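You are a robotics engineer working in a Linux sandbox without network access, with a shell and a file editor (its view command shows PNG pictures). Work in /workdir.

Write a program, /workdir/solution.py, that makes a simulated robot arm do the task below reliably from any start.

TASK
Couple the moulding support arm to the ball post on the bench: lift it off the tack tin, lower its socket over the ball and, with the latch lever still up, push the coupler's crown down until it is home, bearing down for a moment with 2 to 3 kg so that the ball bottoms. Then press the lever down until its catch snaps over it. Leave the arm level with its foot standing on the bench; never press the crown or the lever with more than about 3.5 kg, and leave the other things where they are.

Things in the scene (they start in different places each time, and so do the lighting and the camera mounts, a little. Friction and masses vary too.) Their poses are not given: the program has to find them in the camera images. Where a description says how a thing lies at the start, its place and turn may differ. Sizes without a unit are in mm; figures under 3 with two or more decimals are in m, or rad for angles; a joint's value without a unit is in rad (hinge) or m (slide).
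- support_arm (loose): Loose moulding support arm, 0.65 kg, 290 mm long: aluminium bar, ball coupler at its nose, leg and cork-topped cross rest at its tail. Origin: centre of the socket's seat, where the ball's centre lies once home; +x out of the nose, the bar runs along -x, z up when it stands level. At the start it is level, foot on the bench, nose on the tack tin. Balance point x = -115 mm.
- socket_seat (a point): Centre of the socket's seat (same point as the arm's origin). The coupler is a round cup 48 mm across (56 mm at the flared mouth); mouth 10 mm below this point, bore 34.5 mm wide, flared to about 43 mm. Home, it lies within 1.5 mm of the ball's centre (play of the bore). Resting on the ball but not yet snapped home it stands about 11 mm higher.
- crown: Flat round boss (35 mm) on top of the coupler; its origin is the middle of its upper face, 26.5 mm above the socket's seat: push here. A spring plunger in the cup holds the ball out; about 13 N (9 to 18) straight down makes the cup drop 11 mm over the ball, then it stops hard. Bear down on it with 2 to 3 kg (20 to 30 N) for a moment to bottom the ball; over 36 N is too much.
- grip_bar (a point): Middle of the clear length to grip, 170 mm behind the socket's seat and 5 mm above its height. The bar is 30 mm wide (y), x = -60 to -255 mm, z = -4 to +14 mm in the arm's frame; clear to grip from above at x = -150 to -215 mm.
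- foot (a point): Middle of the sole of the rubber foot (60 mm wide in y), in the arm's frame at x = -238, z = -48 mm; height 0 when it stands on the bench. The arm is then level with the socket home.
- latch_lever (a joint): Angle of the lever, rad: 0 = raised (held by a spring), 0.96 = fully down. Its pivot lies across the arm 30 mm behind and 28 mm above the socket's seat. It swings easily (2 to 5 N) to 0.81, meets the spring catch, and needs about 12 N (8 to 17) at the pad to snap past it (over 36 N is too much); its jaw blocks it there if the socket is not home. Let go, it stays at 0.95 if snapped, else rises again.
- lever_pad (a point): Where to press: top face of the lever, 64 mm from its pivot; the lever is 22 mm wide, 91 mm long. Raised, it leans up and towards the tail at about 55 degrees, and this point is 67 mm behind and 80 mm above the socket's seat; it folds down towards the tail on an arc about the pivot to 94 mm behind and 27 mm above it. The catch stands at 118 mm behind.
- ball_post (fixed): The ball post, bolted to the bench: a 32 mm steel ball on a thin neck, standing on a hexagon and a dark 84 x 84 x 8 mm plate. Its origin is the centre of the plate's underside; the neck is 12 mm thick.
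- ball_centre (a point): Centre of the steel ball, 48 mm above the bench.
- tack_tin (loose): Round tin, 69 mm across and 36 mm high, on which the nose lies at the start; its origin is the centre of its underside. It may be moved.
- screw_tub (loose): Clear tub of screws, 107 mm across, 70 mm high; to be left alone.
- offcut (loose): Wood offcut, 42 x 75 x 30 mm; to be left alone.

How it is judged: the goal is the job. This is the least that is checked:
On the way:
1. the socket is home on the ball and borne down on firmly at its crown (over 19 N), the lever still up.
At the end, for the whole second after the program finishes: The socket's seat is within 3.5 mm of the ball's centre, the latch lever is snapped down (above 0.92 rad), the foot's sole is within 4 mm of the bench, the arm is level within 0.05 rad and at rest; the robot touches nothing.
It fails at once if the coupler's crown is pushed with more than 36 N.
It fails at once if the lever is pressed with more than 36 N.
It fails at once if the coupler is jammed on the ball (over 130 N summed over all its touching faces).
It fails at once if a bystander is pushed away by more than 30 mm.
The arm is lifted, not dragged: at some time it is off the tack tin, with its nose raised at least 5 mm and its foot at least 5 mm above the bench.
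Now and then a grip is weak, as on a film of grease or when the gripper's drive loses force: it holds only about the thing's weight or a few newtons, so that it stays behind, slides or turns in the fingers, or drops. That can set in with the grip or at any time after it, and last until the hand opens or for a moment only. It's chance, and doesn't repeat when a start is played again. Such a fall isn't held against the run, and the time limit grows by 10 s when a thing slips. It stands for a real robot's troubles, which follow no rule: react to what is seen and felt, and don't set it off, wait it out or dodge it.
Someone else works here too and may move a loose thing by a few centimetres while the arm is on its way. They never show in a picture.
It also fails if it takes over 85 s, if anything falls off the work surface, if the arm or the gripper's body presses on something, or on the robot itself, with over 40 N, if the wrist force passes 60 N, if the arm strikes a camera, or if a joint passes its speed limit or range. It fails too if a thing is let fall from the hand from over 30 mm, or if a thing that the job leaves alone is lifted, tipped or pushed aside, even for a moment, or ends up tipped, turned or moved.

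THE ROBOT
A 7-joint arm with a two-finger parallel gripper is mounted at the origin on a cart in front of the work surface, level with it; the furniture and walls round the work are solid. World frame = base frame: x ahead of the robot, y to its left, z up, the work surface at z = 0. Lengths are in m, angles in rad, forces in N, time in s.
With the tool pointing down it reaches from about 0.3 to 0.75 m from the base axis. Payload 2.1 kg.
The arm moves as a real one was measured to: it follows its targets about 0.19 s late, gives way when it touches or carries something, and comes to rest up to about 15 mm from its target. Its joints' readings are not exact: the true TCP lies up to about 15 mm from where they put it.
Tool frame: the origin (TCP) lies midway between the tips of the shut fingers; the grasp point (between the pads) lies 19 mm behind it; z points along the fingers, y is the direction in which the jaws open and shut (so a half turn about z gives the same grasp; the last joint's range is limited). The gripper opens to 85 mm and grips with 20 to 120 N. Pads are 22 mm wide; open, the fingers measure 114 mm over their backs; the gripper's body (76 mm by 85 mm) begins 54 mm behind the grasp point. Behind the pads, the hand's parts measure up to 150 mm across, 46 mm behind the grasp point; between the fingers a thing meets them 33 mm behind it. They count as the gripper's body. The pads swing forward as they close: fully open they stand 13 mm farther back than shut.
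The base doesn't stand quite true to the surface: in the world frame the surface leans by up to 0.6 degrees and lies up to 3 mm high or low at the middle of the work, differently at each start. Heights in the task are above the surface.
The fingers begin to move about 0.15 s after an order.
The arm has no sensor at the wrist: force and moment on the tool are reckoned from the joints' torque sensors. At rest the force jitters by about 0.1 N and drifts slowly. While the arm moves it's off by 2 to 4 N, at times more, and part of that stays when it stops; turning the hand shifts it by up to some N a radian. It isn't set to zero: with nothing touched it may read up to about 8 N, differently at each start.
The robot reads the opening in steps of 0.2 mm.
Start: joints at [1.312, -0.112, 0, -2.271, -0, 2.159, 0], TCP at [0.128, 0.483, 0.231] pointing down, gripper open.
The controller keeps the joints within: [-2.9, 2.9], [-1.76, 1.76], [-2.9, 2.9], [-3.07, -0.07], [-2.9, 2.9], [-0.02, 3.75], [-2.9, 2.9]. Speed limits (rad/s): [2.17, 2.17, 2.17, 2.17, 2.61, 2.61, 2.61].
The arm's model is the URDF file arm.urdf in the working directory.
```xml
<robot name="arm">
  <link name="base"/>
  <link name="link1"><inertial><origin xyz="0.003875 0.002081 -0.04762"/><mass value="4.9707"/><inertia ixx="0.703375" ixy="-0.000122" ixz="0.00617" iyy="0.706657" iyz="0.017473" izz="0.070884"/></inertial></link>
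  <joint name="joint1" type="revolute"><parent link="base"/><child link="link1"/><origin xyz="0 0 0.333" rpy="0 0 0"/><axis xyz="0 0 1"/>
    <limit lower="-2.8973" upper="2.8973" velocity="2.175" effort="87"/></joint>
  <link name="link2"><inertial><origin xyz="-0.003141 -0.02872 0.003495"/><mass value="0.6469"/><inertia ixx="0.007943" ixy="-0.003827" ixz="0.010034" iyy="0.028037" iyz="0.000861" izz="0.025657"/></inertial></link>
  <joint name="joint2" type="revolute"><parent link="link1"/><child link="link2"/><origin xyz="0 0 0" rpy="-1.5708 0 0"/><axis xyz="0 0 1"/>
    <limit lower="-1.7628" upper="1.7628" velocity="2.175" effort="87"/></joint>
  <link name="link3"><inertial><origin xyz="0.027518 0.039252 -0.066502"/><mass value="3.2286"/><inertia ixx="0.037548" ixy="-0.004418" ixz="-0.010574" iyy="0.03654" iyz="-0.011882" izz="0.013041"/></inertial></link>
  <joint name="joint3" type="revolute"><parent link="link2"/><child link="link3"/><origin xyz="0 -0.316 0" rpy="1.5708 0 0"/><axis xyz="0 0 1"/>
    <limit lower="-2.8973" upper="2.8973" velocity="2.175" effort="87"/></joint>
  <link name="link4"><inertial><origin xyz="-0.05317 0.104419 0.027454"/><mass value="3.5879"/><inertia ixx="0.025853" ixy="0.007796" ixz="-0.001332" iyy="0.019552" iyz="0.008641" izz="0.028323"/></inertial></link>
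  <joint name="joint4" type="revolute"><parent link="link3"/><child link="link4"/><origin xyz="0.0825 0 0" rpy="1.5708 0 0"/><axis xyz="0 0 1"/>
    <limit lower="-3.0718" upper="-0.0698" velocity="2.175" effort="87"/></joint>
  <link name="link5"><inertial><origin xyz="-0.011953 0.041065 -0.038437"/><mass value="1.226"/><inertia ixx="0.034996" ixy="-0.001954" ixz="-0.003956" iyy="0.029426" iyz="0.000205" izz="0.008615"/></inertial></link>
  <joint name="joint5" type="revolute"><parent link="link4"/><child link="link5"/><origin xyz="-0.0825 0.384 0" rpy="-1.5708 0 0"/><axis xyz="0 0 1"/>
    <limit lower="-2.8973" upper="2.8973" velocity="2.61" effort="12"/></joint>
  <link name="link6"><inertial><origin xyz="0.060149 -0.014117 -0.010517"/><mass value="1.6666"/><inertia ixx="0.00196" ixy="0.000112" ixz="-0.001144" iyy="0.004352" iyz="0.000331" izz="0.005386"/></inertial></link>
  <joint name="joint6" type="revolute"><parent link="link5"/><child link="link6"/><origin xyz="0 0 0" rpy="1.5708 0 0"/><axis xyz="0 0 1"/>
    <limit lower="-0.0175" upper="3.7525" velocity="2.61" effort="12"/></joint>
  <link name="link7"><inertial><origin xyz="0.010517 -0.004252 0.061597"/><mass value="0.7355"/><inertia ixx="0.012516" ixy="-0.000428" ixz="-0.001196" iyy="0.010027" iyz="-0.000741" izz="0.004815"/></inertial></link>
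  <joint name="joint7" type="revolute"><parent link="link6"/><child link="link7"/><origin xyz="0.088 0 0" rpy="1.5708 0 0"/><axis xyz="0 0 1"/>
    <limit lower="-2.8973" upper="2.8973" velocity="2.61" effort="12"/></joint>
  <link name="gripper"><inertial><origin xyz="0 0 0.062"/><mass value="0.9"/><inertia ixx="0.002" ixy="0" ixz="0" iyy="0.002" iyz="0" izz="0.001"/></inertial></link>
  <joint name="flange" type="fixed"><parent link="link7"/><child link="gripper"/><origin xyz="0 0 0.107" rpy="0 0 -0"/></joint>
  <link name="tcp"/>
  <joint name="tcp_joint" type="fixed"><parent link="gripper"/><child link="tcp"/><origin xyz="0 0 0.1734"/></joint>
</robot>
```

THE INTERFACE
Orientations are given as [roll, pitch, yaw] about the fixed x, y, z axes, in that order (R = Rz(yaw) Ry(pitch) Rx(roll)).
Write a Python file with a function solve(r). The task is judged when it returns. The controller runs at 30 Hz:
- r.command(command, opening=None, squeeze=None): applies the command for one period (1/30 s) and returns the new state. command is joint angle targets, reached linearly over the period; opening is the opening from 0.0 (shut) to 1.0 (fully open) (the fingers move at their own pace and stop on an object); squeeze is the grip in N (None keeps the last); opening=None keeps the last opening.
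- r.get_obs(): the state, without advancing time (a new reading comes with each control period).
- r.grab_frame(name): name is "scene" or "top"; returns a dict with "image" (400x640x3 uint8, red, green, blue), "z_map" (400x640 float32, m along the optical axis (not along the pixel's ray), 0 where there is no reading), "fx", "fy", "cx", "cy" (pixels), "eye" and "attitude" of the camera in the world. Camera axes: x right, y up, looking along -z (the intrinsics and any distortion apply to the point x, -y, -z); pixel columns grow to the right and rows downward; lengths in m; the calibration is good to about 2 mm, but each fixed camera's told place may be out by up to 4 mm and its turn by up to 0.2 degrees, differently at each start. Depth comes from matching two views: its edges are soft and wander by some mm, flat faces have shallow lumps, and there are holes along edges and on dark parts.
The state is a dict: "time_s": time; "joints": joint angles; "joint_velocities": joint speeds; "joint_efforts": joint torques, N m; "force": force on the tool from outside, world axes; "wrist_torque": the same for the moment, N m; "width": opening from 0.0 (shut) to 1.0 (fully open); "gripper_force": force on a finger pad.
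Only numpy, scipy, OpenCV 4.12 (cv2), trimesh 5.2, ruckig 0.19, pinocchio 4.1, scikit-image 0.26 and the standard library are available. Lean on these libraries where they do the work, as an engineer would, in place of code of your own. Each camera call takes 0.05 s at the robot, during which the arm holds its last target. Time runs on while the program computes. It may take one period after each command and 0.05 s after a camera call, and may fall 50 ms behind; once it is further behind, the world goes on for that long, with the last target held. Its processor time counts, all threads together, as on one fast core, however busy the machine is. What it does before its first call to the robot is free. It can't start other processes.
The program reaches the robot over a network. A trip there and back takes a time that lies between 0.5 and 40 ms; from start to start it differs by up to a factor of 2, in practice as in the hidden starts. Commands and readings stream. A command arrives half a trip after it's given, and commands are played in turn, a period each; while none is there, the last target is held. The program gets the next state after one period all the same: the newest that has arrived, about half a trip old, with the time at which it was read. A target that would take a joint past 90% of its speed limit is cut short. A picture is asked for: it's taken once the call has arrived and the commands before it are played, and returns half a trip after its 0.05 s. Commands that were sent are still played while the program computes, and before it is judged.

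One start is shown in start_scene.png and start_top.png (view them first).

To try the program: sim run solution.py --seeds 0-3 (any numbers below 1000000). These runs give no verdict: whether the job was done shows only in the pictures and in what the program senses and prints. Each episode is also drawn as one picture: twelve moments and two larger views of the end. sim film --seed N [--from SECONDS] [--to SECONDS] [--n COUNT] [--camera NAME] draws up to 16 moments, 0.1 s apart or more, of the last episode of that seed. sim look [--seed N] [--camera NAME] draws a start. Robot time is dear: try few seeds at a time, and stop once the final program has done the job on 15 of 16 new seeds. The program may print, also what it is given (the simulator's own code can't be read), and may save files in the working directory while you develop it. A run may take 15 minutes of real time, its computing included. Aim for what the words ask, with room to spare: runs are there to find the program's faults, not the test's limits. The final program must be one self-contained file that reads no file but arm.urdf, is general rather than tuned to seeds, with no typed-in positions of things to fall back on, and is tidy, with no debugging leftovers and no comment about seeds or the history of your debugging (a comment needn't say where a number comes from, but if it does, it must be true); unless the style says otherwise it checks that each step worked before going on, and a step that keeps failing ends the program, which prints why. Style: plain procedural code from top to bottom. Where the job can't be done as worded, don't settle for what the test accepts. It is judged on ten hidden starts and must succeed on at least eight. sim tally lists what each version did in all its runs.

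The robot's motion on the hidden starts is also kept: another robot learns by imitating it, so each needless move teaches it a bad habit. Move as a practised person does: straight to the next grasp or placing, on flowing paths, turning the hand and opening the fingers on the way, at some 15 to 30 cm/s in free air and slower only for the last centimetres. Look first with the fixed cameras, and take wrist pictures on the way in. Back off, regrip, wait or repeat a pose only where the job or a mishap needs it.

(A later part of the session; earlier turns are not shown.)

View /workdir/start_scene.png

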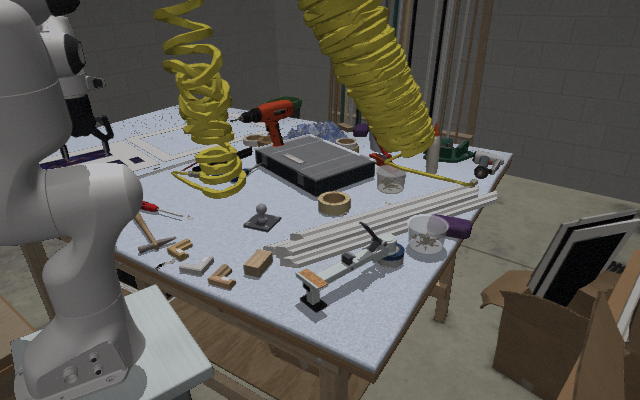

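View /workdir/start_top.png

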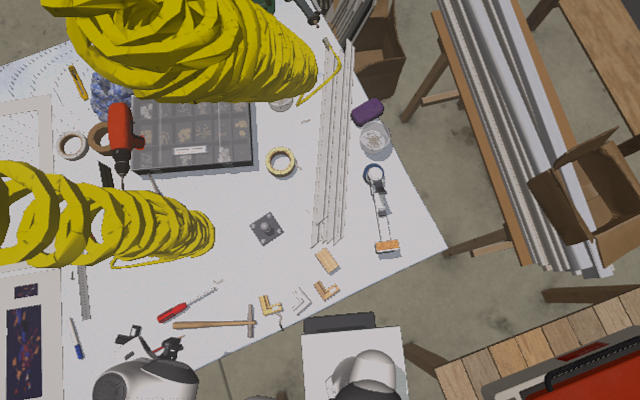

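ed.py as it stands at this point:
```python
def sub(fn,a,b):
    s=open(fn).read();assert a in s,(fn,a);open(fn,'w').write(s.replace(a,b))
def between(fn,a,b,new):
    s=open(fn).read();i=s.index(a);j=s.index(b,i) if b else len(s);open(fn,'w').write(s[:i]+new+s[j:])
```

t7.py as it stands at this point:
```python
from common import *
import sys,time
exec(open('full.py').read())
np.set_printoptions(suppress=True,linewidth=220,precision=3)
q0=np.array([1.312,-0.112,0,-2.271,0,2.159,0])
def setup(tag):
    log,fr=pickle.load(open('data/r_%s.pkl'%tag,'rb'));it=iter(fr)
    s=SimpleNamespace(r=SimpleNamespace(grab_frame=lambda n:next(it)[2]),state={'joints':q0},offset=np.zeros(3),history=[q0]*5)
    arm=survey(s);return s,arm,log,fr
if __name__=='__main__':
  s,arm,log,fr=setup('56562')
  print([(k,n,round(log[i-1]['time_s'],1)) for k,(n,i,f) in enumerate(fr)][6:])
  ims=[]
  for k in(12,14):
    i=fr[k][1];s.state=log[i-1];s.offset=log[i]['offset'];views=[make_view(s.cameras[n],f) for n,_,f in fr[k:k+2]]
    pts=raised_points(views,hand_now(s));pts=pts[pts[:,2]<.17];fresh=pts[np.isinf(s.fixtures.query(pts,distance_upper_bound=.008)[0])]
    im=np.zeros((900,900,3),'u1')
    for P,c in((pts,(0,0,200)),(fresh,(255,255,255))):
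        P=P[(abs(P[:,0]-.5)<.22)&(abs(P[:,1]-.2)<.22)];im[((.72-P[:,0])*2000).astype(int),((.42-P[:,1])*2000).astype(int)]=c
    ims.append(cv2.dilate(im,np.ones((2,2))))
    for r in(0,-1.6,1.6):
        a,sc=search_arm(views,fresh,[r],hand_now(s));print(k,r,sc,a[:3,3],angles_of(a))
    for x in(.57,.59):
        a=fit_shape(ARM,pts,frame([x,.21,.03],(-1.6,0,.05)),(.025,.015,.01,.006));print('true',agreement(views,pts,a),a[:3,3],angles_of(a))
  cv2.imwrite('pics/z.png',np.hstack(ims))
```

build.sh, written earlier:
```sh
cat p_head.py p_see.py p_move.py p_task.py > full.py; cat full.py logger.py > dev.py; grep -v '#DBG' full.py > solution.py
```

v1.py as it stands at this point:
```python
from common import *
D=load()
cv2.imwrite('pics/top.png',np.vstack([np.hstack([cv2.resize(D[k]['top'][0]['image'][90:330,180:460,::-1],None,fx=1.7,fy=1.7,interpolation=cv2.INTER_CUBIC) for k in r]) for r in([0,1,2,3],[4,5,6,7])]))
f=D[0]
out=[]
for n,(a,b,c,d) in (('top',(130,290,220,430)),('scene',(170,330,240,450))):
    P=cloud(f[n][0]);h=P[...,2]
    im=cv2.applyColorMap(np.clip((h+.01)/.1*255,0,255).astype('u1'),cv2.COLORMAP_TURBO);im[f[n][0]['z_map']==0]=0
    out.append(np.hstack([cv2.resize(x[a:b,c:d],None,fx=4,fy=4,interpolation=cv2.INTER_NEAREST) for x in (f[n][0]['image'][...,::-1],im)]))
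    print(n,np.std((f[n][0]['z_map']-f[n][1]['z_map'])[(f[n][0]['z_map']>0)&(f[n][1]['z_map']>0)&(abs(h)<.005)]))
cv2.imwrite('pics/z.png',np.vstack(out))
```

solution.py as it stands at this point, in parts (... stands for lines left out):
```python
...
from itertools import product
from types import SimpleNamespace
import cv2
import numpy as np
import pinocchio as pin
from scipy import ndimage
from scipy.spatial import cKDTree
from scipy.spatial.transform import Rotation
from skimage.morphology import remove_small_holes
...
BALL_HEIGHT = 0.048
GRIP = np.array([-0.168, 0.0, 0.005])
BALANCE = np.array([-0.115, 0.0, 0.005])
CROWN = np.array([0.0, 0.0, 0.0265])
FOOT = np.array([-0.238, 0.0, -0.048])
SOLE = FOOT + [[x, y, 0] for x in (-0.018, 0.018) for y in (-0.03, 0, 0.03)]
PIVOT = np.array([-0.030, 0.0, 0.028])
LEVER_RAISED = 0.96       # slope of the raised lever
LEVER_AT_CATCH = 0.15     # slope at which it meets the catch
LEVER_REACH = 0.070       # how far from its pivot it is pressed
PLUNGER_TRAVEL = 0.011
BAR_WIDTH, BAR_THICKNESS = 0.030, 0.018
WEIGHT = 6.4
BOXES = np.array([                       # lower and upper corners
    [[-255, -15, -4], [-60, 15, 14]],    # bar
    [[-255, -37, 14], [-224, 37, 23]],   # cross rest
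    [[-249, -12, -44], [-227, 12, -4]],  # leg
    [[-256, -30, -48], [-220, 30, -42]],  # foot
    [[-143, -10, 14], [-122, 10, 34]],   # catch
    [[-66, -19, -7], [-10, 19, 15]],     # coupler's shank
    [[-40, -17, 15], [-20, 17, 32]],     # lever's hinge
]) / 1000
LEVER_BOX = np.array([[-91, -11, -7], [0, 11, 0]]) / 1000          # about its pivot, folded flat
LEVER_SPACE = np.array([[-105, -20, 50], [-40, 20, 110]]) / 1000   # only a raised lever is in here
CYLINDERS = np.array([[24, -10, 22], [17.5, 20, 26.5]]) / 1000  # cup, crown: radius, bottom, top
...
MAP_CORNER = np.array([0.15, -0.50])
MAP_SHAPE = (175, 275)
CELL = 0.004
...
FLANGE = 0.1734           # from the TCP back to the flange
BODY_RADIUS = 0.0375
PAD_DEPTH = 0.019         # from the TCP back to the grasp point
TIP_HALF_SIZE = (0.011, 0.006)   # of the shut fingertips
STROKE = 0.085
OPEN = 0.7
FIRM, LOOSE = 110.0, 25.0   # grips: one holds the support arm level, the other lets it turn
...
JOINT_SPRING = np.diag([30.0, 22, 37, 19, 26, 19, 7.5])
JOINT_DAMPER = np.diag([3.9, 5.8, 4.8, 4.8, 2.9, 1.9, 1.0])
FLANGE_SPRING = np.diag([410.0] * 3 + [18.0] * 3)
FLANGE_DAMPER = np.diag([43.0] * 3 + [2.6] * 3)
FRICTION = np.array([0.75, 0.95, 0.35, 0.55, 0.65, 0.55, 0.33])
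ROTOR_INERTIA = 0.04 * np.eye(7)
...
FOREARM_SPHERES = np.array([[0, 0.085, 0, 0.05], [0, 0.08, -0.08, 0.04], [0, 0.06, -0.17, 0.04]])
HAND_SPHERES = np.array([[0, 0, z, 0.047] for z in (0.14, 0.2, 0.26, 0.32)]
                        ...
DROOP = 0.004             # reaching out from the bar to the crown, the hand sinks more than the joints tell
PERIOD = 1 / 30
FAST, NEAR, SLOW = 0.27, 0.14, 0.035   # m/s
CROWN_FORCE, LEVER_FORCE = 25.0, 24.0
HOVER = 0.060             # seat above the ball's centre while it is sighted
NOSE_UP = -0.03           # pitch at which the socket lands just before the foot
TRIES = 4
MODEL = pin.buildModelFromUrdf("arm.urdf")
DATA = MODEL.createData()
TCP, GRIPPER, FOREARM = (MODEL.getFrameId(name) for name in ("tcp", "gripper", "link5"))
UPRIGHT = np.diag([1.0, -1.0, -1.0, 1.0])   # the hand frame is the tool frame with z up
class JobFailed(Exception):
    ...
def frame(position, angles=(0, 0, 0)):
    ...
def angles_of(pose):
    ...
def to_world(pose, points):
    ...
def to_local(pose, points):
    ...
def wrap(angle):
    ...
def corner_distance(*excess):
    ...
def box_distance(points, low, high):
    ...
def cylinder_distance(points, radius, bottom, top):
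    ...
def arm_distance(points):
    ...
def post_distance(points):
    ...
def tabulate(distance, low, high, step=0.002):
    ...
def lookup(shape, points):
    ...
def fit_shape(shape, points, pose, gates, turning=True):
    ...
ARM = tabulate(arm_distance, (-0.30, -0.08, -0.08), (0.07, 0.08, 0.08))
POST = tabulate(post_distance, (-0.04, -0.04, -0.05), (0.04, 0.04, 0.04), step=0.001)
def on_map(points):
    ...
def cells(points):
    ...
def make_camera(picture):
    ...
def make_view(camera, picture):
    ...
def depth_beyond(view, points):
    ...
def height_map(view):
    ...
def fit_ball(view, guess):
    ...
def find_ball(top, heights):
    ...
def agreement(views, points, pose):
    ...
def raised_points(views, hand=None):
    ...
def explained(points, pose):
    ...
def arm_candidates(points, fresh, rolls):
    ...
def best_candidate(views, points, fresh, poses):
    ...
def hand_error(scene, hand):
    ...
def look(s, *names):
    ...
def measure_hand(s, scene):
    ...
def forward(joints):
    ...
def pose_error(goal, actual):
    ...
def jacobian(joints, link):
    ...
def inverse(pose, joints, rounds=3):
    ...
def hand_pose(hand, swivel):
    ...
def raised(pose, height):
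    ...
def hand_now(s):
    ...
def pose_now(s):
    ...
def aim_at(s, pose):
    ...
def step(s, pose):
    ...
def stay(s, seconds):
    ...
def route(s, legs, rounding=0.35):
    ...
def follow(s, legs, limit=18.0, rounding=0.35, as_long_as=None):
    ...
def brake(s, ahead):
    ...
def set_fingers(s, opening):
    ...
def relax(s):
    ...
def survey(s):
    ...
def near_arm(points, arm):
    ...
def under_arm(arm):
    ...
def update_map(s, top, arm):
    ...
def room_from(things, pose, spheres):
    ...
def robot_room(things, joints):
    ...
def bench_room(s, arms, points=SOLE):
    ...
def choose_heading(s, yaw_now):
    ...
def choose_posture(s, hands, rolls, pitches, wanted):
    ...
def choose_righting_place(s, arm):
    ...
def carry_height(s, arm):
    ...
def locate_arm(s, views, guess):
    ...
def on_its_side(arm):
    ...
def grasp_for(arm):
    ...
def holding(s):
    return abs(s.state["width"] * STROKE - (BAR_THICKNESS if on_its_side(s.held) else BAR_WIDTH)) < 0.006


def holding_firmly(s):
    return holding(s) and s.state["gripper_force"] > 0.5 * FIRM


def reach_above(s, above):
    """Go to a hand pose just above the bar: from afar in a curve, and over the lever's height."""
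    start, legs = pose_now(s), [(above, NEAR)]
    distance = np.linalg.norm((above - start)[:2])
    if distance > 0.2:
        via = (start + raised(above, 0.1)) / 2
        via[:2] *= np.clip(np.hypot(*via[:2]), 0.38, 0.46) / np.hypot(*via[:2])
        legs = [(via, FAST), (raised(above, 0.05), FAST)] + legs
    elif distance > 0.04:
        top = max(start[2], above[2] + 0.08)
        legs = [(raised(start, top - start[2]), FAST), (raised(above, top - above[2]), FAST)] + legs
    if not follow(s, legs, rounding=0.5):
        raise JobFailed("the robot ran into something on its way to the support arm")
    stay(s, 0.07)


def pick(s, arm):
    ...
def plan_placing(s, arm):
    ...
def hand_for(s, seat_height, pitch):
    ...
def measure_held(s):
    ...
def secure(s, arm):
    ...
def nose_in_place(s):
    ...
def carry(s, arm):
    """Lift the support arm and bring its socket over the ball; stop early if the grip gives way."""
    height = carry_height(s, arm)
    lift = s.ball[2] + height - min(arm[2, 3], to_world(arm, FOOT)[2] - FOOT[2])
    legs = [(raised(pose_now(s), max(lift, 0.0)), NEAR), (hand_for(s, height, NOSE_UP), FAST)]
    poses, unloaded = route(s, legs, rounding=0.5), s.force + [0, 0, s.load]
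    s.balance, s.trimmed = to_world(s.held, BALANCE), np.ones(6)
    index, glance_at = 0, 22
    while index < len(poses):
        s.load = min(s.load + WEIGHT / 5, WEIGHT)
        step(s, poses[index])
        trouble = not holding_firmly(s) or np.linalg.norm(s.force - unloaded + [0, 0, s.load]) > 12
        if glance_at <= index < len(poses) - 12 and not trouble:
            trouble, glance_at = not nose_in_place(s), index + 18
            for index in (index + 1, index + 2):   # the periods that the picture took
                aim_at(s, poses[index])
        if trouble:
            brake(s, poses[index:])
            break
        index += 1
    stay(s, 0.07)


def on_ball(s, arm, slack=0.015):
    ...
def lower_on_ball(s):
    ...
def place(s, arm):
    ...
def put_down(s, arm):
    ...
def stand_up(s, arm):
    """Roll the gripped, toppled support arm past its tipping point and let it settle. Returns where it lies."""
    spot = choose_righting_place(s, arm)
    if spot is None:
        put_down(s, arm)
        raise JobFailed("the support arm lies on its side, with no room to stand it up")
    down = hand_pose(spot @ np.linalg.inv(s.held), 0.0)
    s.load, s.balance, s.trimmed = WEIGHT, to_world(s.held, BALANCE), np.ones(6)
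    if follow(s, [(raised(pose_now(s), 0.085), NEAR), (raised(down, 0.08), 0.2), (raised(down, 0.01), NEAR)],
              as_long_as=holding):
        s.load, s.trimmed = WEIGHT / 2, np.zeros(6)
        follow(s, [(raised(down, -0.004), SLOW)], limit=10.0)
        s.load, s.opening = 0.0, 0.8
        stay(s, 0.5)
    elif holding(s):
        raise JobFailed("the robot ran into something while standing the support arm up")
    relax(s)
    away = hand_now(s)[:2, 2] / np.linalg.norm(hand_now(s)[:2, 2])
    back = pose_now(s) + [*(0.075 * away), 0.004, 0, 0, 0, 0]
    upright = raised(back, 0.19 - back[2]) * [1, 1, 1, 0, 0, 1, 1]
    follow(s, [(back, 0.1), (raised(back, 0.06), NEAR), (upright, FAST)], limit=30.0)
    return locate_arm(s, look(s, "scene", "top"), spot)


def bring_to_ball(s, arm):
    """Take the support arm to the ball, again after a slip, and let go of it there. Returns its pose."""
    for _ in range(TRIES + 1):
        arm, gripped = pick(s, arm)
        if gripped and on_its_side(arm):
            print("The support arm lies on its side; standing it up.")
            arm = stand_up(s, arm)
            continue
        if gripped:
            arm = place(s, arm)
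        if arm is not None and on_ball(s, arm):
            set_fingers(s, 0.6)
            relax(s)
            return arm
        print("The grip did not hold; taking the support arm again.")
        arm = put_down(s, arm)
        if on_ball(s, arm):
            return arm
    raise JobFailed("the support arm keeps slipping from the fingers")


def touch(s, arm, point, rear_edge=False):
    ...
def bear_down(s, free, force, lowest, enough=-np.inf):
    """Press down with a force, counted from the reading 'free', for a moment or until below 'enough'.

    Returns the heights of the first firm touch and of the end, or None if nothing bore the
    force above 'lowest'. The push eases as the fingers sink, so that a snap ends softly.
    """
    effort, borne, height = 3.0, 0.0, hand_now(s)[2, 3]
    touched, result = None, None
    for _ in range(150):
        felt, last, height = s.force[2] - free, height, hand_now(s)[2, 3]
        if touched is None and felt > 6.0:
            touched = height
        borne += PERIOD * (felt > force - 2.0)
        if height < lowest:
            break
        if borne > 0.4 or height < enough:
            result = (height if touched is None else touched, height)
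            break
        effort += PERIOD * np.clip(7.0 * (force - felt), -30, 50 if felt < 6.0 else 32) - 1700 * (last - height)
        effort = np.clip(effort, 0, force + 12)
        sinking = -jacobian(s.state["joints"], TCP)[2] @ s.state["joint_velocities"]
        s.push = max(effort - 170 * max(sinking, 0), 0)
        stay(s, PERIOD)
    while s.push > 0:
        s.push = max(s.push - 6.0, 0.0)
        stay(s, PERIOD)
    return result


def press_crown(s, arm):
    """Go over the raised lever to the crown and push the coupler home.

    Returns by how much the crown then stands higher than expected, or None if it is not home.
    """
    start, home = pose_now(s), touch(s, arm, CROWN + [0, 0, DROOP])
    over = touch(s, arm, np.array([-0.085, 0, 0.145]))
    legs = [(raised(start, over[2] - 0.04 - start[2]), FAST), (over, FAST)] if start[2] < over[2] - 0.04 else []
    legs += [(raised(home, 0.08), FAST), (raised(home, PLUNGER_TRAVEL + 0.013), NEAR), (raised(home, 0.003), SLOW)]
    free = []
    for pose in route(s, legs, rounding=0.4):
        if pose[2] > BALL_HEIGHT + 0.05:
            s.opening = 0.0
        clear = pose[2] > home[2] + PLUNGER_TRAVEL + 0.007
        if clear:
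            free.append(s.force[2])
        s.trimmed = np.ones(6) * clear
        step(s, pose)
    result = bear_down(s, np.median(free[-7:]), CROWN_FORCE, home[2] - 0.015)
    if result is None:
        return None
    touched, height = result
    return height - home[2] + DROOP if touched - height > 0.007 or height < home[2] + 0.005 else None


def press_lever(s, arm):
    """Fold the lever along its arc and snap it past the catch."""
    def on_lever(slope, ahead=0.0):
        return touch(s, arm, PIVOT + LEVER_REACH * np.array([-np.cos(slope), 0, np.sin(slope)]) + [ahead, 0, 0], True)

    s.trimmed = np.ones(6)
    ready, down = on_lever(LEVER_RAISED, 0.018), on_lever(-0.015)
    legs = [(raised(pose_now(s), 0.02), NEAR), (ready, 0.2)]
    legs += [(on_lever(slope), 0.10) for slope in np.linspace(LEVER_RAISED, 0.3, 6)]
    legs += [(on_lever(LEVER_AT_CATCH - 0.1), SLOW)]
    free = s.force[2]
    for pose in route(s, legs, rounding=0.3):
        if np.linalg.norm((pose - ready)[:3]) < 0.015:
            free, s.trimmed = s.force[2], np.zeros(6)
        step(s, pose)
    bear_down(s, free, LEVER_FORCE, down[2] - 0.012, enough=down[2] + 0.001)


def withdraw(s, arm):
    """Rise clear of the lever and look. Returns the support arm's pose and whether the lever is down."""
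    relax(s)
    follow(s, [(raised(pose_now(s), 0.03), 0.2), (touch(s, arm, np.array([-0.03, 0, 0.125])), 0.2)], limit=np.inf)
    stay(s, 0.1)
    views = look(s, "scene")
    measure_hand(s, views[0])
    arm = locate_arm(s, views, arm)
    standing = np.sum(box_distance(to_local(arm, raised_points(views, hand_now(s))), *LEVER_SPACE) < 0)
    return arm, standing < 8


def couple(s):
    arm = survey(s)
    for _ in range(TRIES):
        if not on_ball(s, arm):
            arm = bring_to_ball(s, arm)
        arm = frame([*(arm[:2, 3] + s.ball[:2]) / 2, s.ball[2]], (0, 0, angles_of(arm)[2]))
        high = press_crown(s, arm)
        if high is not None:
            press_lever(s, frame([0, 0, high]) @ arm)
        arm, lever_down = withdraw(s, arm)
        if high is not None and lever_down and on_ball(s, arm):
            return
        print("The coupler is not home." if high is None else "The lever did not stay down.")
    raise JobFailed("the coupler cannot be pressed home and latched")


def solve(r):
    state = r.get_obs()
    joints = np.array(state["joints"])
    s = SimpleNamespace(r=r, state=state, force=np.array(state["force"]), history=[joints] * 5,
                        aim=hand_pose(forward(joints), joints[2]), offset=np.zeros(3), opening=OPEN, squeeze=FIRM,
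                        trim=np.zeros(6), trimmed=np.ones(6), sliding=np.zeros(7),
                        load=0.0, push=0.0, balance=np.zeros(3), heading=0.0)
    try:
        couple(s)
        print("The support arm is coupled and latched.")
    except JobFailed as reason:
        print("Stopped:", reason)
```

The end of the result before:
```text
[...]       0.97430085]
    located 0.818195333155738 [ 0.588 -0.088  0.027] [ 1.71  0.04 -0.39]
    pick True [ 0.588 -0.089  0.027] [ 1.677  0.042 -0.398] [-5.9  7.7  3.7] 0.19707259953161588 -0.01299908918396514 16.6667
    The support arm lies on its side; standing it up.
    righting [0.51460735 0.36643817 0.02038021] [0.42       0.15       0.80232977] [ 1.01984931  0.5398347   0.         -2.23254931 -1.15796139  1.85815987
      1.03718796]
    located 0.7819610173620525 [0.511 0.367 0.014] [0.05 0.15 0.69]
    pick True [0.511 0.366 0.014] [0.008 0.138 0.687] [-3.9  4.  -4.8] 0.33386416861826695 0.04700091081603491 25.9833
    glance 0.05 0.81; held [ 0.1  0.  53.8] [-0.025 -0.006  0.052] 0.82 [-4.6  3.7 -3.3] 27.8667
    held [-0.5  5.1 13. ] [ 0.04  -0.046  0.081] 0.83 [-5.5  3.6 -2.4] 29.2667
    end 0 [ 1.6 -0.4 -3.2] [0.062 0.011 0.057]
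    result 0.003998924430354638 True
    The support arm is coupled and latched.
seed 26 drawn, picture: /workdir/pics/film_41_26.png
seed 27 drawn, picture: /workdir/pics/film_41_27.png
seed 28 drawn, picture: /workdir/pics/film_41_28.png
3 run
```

```bash
cd /workdir; python - <<'E'
from ed import *
between('p_task.py','    if follow(s, [(raised(pose_now(s), 0.085)','    away =','''    legs = [(raised(pose_now(s), 0.085), NEAR), (raised(down, 0.08), 0.2), (raised(down, 0.01), NEAR)]
    if not follow(s, legs, as_long_as=holding_firmly):
        report_grip(s)
        return put_down(s, None)
    s.load, s.trimmed = WEIGHT / 2, np.zeros(6)
    follow(s, [(raised(down, -0.004), SLOW)], limit=10.0)
    s.load, s.opening = 0.0, 0.8
    stay(s, 0.5)
    relax(s)
''')
sub('p_task.py','''        print("The grip did not hold; taking the support arm again.")
''','''        report_grip(s)
''')
sub('p_task.py','def reach_above','''def report_grip(s):
    print(f"At {s.state['time_s']:.1f} s the grip does not hold (fingers {s.state['width'] * STROKE * 1000:.0f} mm apart,"
          f" pad force {s.state['gripper_force']:.0f} N); taking the support arm again.")


def reach_above''')
sub('p_task.py','''            for index in (index + 1, index + 2):   # the periods that the picture took
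                aim_at(s, poses[index])
''','''            for _ in range(2):   # the periods that the picture took
                index += 1
                aim_at(s, poses[index])
''')
sub('p_task.py','''        print("The support arm is coupled and latched.")''','''        print(f"The support arm is coupled and latched after {s.state['time_s']:.1f} s.")''')
sub('p_task.py','''    touched, height = result
''','''    touched, height = result
    print(f"The crown sank {(touched - height) * 1000:.1f} mm.")
''')
E
sh build.sh; cat > t10.py <<'E'
from t7 import *
for fn in sorted(glob.glob('data/r_*')):
    s,arm,log,fr=setup(fn[7:-4]);o=[]
    for k in(0,1,6):
        o.append(np.sum(box_distance(to_local(arm,raised_points([make_view(s.cameras['scene'],fr[k][2])])),*LEVER_SPACE)<0))
    print(np.array(o),end=' ')
s,arm,log,fr=setup('49401')
s,arm,log,fr=setup('60318')
t=np.array([o['time_s'] for o in log]);v=np.array([np.linalg.norm(jacobian(o['joints'],TCP)[:3]@o['joint_velocities']) for o in log])
im=np.full((400,1800,3),255,'u1');cv2.polylines(im,[np.c_[t*100,390-v*1000].astype('i4')],False,(0,0,0))
for y in(0,.1,.2,.3): cv2.line(im,(0,int(390-y*1000)),(1800,int(390-y*1000)),(200,200,255))
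for x in range(18): cv2.putText(im,str(x),(x*100,15),0,.5,(0,0,0))
cv2.imwrite('pics/z.png',im)
E
OMP_NUM_THREADS=1 python t10.py; wc -l solution.py
```

View /workdir/pics/z.png

```text
[21 11 29] [7 6 5] [4 4 4] [0 0 0] [0 0 0] [ 7 11 11] [0 0 0] [25 19 15] [11  2 16] [45 42 29] [9 6 6] [21 13 21] [4 5 2] [19 22 10] [5 8 0] [16 14 21] [27 31 31] [0 0 0] [10 14  2] 1022 solution.py
```

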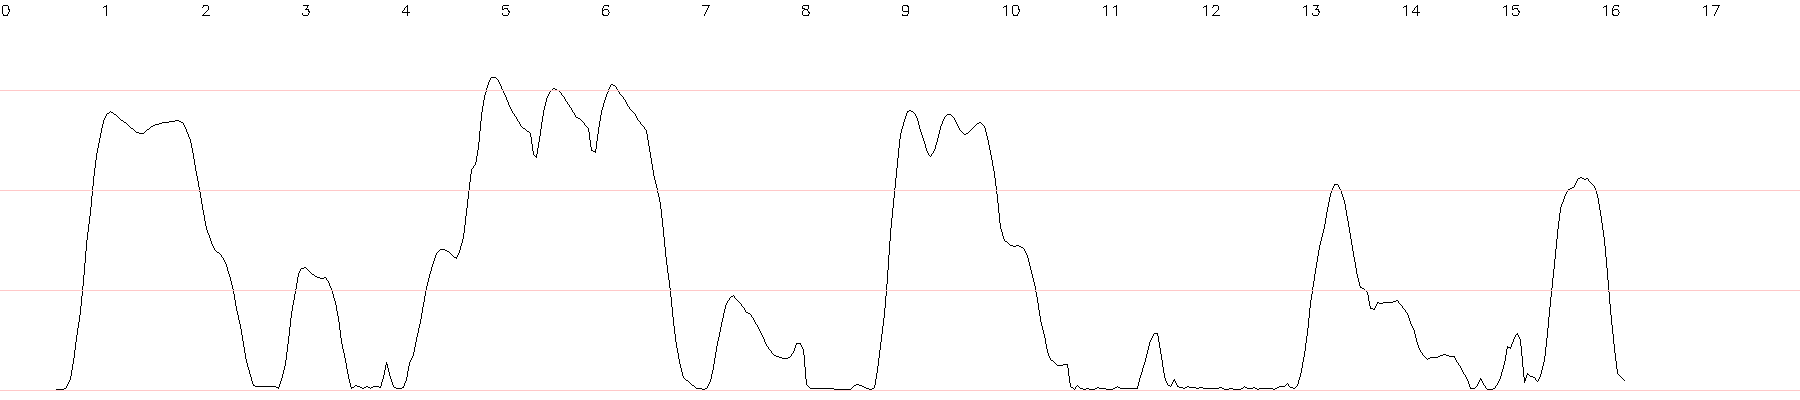

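```bash
cd /workdir; python - <<'E'
from ed import *
sub('p_task.py','''for a moment or until below 'enough'.''','''for a moment; below 'enough' half of it will do.''')
sub('p_task.py','if borne > 0.4 or height < enough:','if borne > 0.4 or (height < enough and felt > force / 2):')
sub('p_task.py','''    """Fold the lever along its arc and snap it past the catch."""''','''    """Fold the lever along its arc and snap it past the catch. Returns whether it was felt to stop fully down."""''')
sub('p_task.py','''    bear_down(s, free, LEVER_FORCE, down[2] - 0.012, enough=down[2] + 0.001)
''','''    result = bear_down(s, free, LEVER_FORCE, down[2] - 0.009, enough=down[2] + 0.001)
    if result is None:
        return False
    print(f"The lever stopped {(result[1] - down[2]) * 1000:+.1f} mm from its folded height.")
    return result[1] < down[2] + 0.004
''')
between('p_task.py','def withdraw','def couple','''def withdraw(s, arm):
    """Rise clear of the lever and look where the support arm is."""
    relax(s)
    follow(s, [(raised(pose_now(s), 0.03), 0.2), (touch(s, arm, np.array([-0.03, 0, 0.125])), 0.2)], limit=30.0)
    stay(s, 0.1)
    views = look(s, "scene")
    measure_hand(s, views[0])
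    return locate_arm(s, views, arm)


''')
between('p_task.py','        if high is not None:\n            press_lever','    raise JobFailed("the coupler cannot','''        latched = high is not None and press_lever(s, frame([0, 0, high]) @ arm)
        arm = withdraw(s, arm)
        if latched and on_ball(s, arm):
            print(f"The seat is seen {np.linalg.norm(arm[:3, 3] - s.ball) * 1000:.1f} mm from the ball's centre,"
                  f" pitched {angles_of(arm)[1]:+.3f} rad.")
            return
        print("The coupler is not home." if high is None else "The lever did not latch it.")
''')
E
sh build.sh; python -m pyflakes solution.py 2>/dev/null; grep -n -i -e seed -e DBG solution.py; sim run solution.py --seeds 100-107
```

```text
seed 100: ran (19.94 s, 0.23 s of it while the program computed)
  peaks (forces smoothed over 0.04 s; joint_speed as a share of its limit): {'wrist_N': 25.14, 'joint_speed': 0.49}
  printed:
    The crown sank 10.1 mm.
    The lever stopped +0.3 mm from its folded height.
    The seat is seen 4.3 mm from the ball's centre, pitched +0.011 rad.
    The support arm is coupled and latched after 18.6 s.
seed 101: ran (17.8 s, 0.33 s of it while the program computed)
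  peaks (forces smoothed over 0.04 s; joint_speed as a share of its limit): {'wrist_N': 27.38, 'joint_speed': 0.48}
  printed:
    The crown sank 9.8 mm.
    The lever stopped -2.0 mm from its folded height.
    The seat is seen 4.0 mm from the ball's centre, pitched -0.000 rad.
    The support arm is coupled and latched after 16.5 s.
seed 102: ran (19.47 s, 0.45 s of it while the program computed)
  peaks (forces smoothed over 0.04 s; joint_speed as a share of its limit): {'wrist_N': 25.03, 'joint_speed': 0.46}
  printed:
    The crown sank 10.3 mm.
    The lever stopped -0.7 mm from its folded height.
    The seat is seen 2.4 mm from the ball's centre, pitched +0.001 rad.
    The support arm is coupled and latched after 18.2 s.
seed 103: ran (17.86 s, 0.29 s of it while the program computed)
  peaks (forces smoothed over 0.04 s; joint_speed as a share of its limit): {'wrist_N': 25.59, 'joint_speed': 0.45}
  printed:
    The crown sank 10.6 mm.
    The lever stopped -1.5 mm from its folded height.
    The seat is seen 2.1 mm from the ball's centre, pitched +0.004 rad.
    The support arm is coupled and latched after 16.6 s.
seed 104: ran (19.58 s, 0.23 s of it while the program computed)
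  peaks (forces smoothed over 0.04 s; joint_speed as a share of its limit): {'wrist_N': 26.21, 'joint_speed': 0.46}
  printed:
    The crown sank 10.1 mm.
    The lever stopped -0.2 mm from its folded height.
    The seat is seen 3.3 mm from the ball's centre, pitched -0.015 rad.
    The support arm is coupled and latched after 18.3 s.
seed 105: ran (18.85 s, 0.18 s of it while the program computed)
  peaks (forces smoothed over 0.04 s; joint_speed as a share of its limit): {'wrist_N': 25.93, 'joint_speed': 0.48}
  printed:
    The crown sank 10.3 mm.
    The lever stopped -0.3 mm from its folded height.
    The seat is seen 2.6 mm from the ball's centre, pitched +0.003 rad.
    The support arm is coupled and latched after 17.6 s.
seed 106: ran (18.05 s, 0.21 s of it while the program computed)
  peaks (forces smoothed over 0.04 s; joint_speed as a share of its limit): {'wrist_N': 27.03, 'joint_speed': 0.5}
  printed:
    The crown sank 10.5 mm.
    The lever stopped -1.2 mm from its folded height.
    The seat is seen 1.8 mm from the ball's centre, pitched +0.004 rad.
    The support arm is coupled and latched after 16.8 s.
seed 107: ran (19.74 s, 0.23 s of it while the program computed)
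  peaks (forces smoothed over 0.04 s; joint_speed as a share of its limit): {'wrist_N': 26.2, 'joint_speed': 0.32}
  printed:
    The crown sank 9.9 mm.
    The lever stopped -1.0 mm from its folded height.
    The seat is seen 7.5 mm from the ball's centre, pitched +0.011 rad.
    The support arm is coupled and latched after 18.4 s.
seed 100 drawn, picture: /workdir/pics/film_49_100.png
seed 101 drawn, picture: /workdir/pics/film_49_101.png
seed 102 drawn, picture: /workdir/pics/film_49_102.png
seed 103 drawn, picture: /workdir/pics/film_49_103.png
seed 104 drawn, picture: /workdir/pics/film_49_104.png
seed 105 drawn, picture: /workdir/pics/film_49_105.png
seed 106 drawn, picture: /workdir/pics/film_49_106.png
seed 107 drawn, picture: /workdir/pics/film_49_107.png
8 run
```

```bash
cd /workdir; sim run solution.py --seeds 108-115; cat > ends.py <<'E'
import cv2,numpy as np,glob
t=[]
for k in range(100,116):
    im=cv2.imread(sorted(glob.glob('pics/film_*_%d.png'%k))[-1])[675+150:675+350,600+180:600+470]
    im=cv2.resize(im,None,fx=1.7,fy=1.7,interpolation=cv2.INTER_CUBIC);cv2.putText(im,str(k),(5,25),0,.8,(0,0,255),2);t.append(im)
cv2.imwrite('pics/z.png',np.vstack([np.hstack(t[i:i+4]) for i in range(0,16,4)]))
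E
python ends.py
```

View /workdir/pics/z.png

```text
seed 108: ran (19.91 s, 0.2 s of it while the program computed)
  peaks (forces smoothed over 0.04 s; joint_speed as a share of its limit): {'wrist_N': 25.71, 'joint_speed': 0.38}
  printed:
    The crown sank 10.0 mm.
    The lever stopped -1.2 mm from its folded height.
    The seat is seen 4.7 mm from the ball's centre, pitched -0.014 rad.
    The support arm is coupled and latched after 18.6 s.
seed 109: ran (17.87 s, 0.19 s of it while the program computed)
  peaks (forces smoothed over 0.04 s; joint_speed as a share of its limit): {'wrist_N': 25.67, 'joint_speed': 0.46}
  printed:
    The crown sank 10.3 mm.
    The lever stopped -1.4 mm from its folded height.
    The seat is seen 1.6 mm from the ball's centre, pitched -0.010 rad.
    The support arm is coupled and latched after 16.6 s.
seed 110: ran (18.37 s, 0.15 s of it while the program computed)
  peaks (forces smoothed over 0.04 s; joint_speed as a share of its limit): {'wrist_N': 24.71, 'joint_speed': 0.54}
  printed:
    The crown sank 9.8 mm.
    The lever stopped -1.6 mm from its folded height.
    The seat is seen 0.7 mm from the ball's centre, pitched -0.003 rad.
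    The support arm is coupled and latched after 17.1 s.
seed 111: ran (19.71 s, 0.32 s of it while the program computed)
  peaks (forces smoothed over 0.04 s; joint_speed as a share of its limit): {'wrist_N': 26.64, 'joint_speed': 0.32}
  printed:
    The crown sank 10.1 mm.
    The lever stopped -0.8 mm from its folded height.
    The seat is seen 1.8 mm from the ball's centre, pitched +0.000 rad.
    The support arm is coupled and latched after 18.4 s.
seed 112: ran (19.57 s, 0.39 s of it while the program computed)
  peaks (forces smoothed over 0.04 s; joint_speed as a share of its limit): {'wrist_N': 25.99, 'joint_speed': 0.35}
  printed:
    The crown sank 9.9 mm.
    The lever stopped -1.7 mm from its folded height.
    The seat is seen 4.7 mm from the ball's centre, pitched +0.004 rad.
    The support arm is coupled and latched after 18.3 s.
seed 113: ran (19.65 s, 0.27 s of it while the program computed)
  peaks (forces smoothed over 0.04 s; joint_speed as a share of its limit): {'wrist_N': 26.97, 'joint_speed': 0.47}
  printed:
    The crown sank 10.0 mm.
    The lever stopped -0.6 mm from its folded height.
    The seat is seen 3.4 mm from the ball's centre, pitched -0.005 rad.
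    The support arm is coupled and latched after 18.4 s.
seed 114: ran (17.93 s, 0.3 s of it while the program computed)
  peaks (forces smoothed over 0.04 s; joint_speed as a share of its limit): {'wrist_N': 27.29, 'joint_speed': 0.47}
  printed:
    The crown sank 10.2 mm.
    The lever stopped -1.6 mm from its folded height.
    The seat is seen 0.5 mm from the ball's centre, pitched -0.006 rad.
    The support arm is coupled and latched after 16.6 s.
seed 115: ran (17.92 s, 0.17 s of it while the program computed)
  peaks (forces smoothed over 0.04 s; joint_speed as a share of its limit): {'wrist_N': 24.6, 'joint_speed': 0.57}
  printed:
    The crown sank 10.3 mm.
    The lever stopped -1.0 mm from its folded height.
    The seat is seen 3.2 mm from the ball's centre, pitched -0.003 rad.
    The support arm is coupled and latched after 16.6 s.
seed 108 drawn, picture: /workdir/pics/film_57_108.png
seed 109 drawn, picture: /workdir/pics/film_57_109.png
seed 110 drawn, picture: /workdir/pics/film_57_110.png
seed 111 drawn, picture: /workdir/pics/film_57_111.png
seed 112 drawn, picture: /workdir/pics/film_57_112.png
seed 113 drawn, picture: /workdir/pics/film_57_113.png
seed 114 drawn, picture: /workdir/pics/film_57_114.png
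seed 115 drawn, picture: /workdir/pics/film_57_115.png
8 run
```

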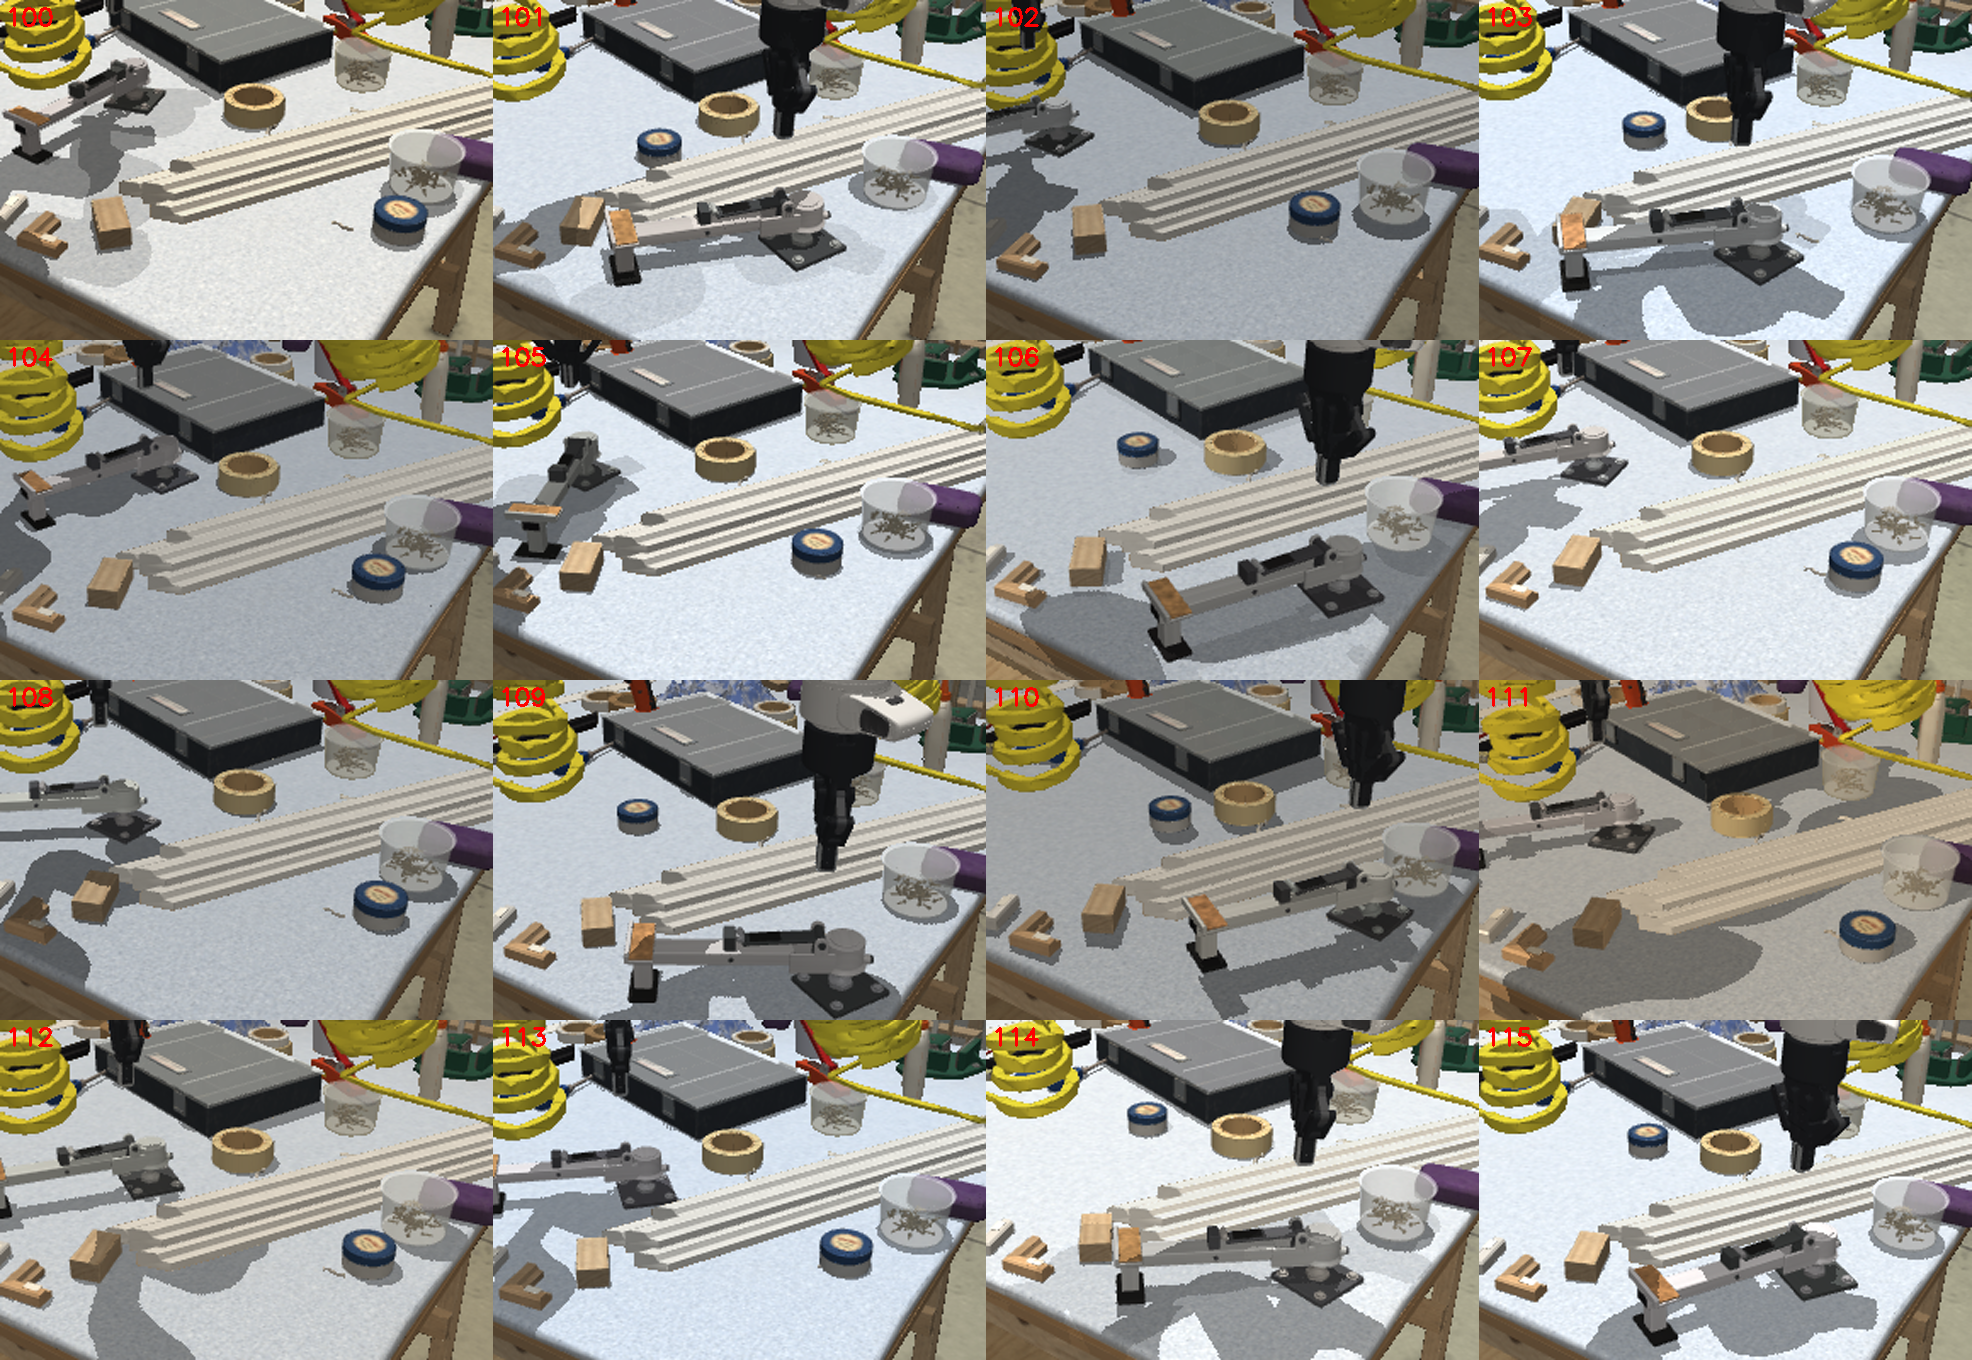

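```bash
cd /workdir; python - <<'E'
import ast,re
s=open('solution.py').read();t=ast.parse(s)
names=[n.name for n in t.body if isinstance(n,ast.FunctionDef)]+[x.id for n in t.body if isinstance(n,ast.Assign) for g in n.targets for x in ast.walk(g) if isinstance(x,ast.Name)]
print('unused:',[n for n in names if len(re.findall(r'\b'+n+r'\b',s))<2], 'open(' in s)
E
mkdir -p dev; mv data *.sh $(ls *.py | grep -v '^solution.py$') dev/; rm -rf __pycache__; ls; sim tally
```

```text
unused: [] False
arm.urdf
dev
pics
solution.py
start_scene.png
start_top.png
version 1, probe.py: 8 runs, on seeds 0-7; peak wrist force 0 N, highest fall 0 mm, largest shift of a thing to be left alone 0 mm
version 2, probe2.py: 2 runs, on seeds 0-1; peak wrist force 1 N, highest fall 0 mm, largest shift of a thing to be left alone 0 mm
version 3, dev.py: 2 runs, on seeds 0-1; peak wrist force 26 N, highest fall 0 mm, largest shift of a thing to be left alone 0 mm
version 4, dev.py: 3 runs, on seeds 0,5,7; peak wrist force 27 N, highest fall 0 mm, largest shift of a thing to be left alone 0 mm
version 5, dev.py: 8 runs, on seeds 10-17; peak wrist force 27 N, highest fall 0 mm, largest shift of a thing to be left alone 0 mm
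version 6, devinj.py: 4 runs, on seeds 20-23; peak wrist force 27 N, highest fall 0 mm, largest shift of a thing to be left alone 0 mm
version 7, devinj.py: 4 runs, on seeds 24-27; peak wrist force 26 N, highest fall 81 mm, largest shift of a thing to be left alone 127 mm
version 8, devinj.py: 2 runs, on seeds 26-27; peak wrist force 25 N, highest fall 86 mm, largest shift of a thing to be left alone 30 mm
version 9, devinj.py: 2 runs, on seeds 26-27; peak wrist force 27 N, highest fall 60 mm, largest shift of a thing to be left alone 36 mm
version 10, devinj.py: 3 runs, on seeds 26-28; peak wrist force 24 N, highest fall 61 mm, largest shift of a thing to be left alone 56 mm
version 11, devinj.py: 3 runs, on seeds 26-28; peak wrist force 28 N, highest fall 53 mm, largest shift of a thing to be left alone 74 mm
version 12, solution.py as it stands: 16 runs, on seeds 100-115; peak wrist force 27 N, highest fall 0 mm, largest shift of a thing to be left alone 0 mm
```

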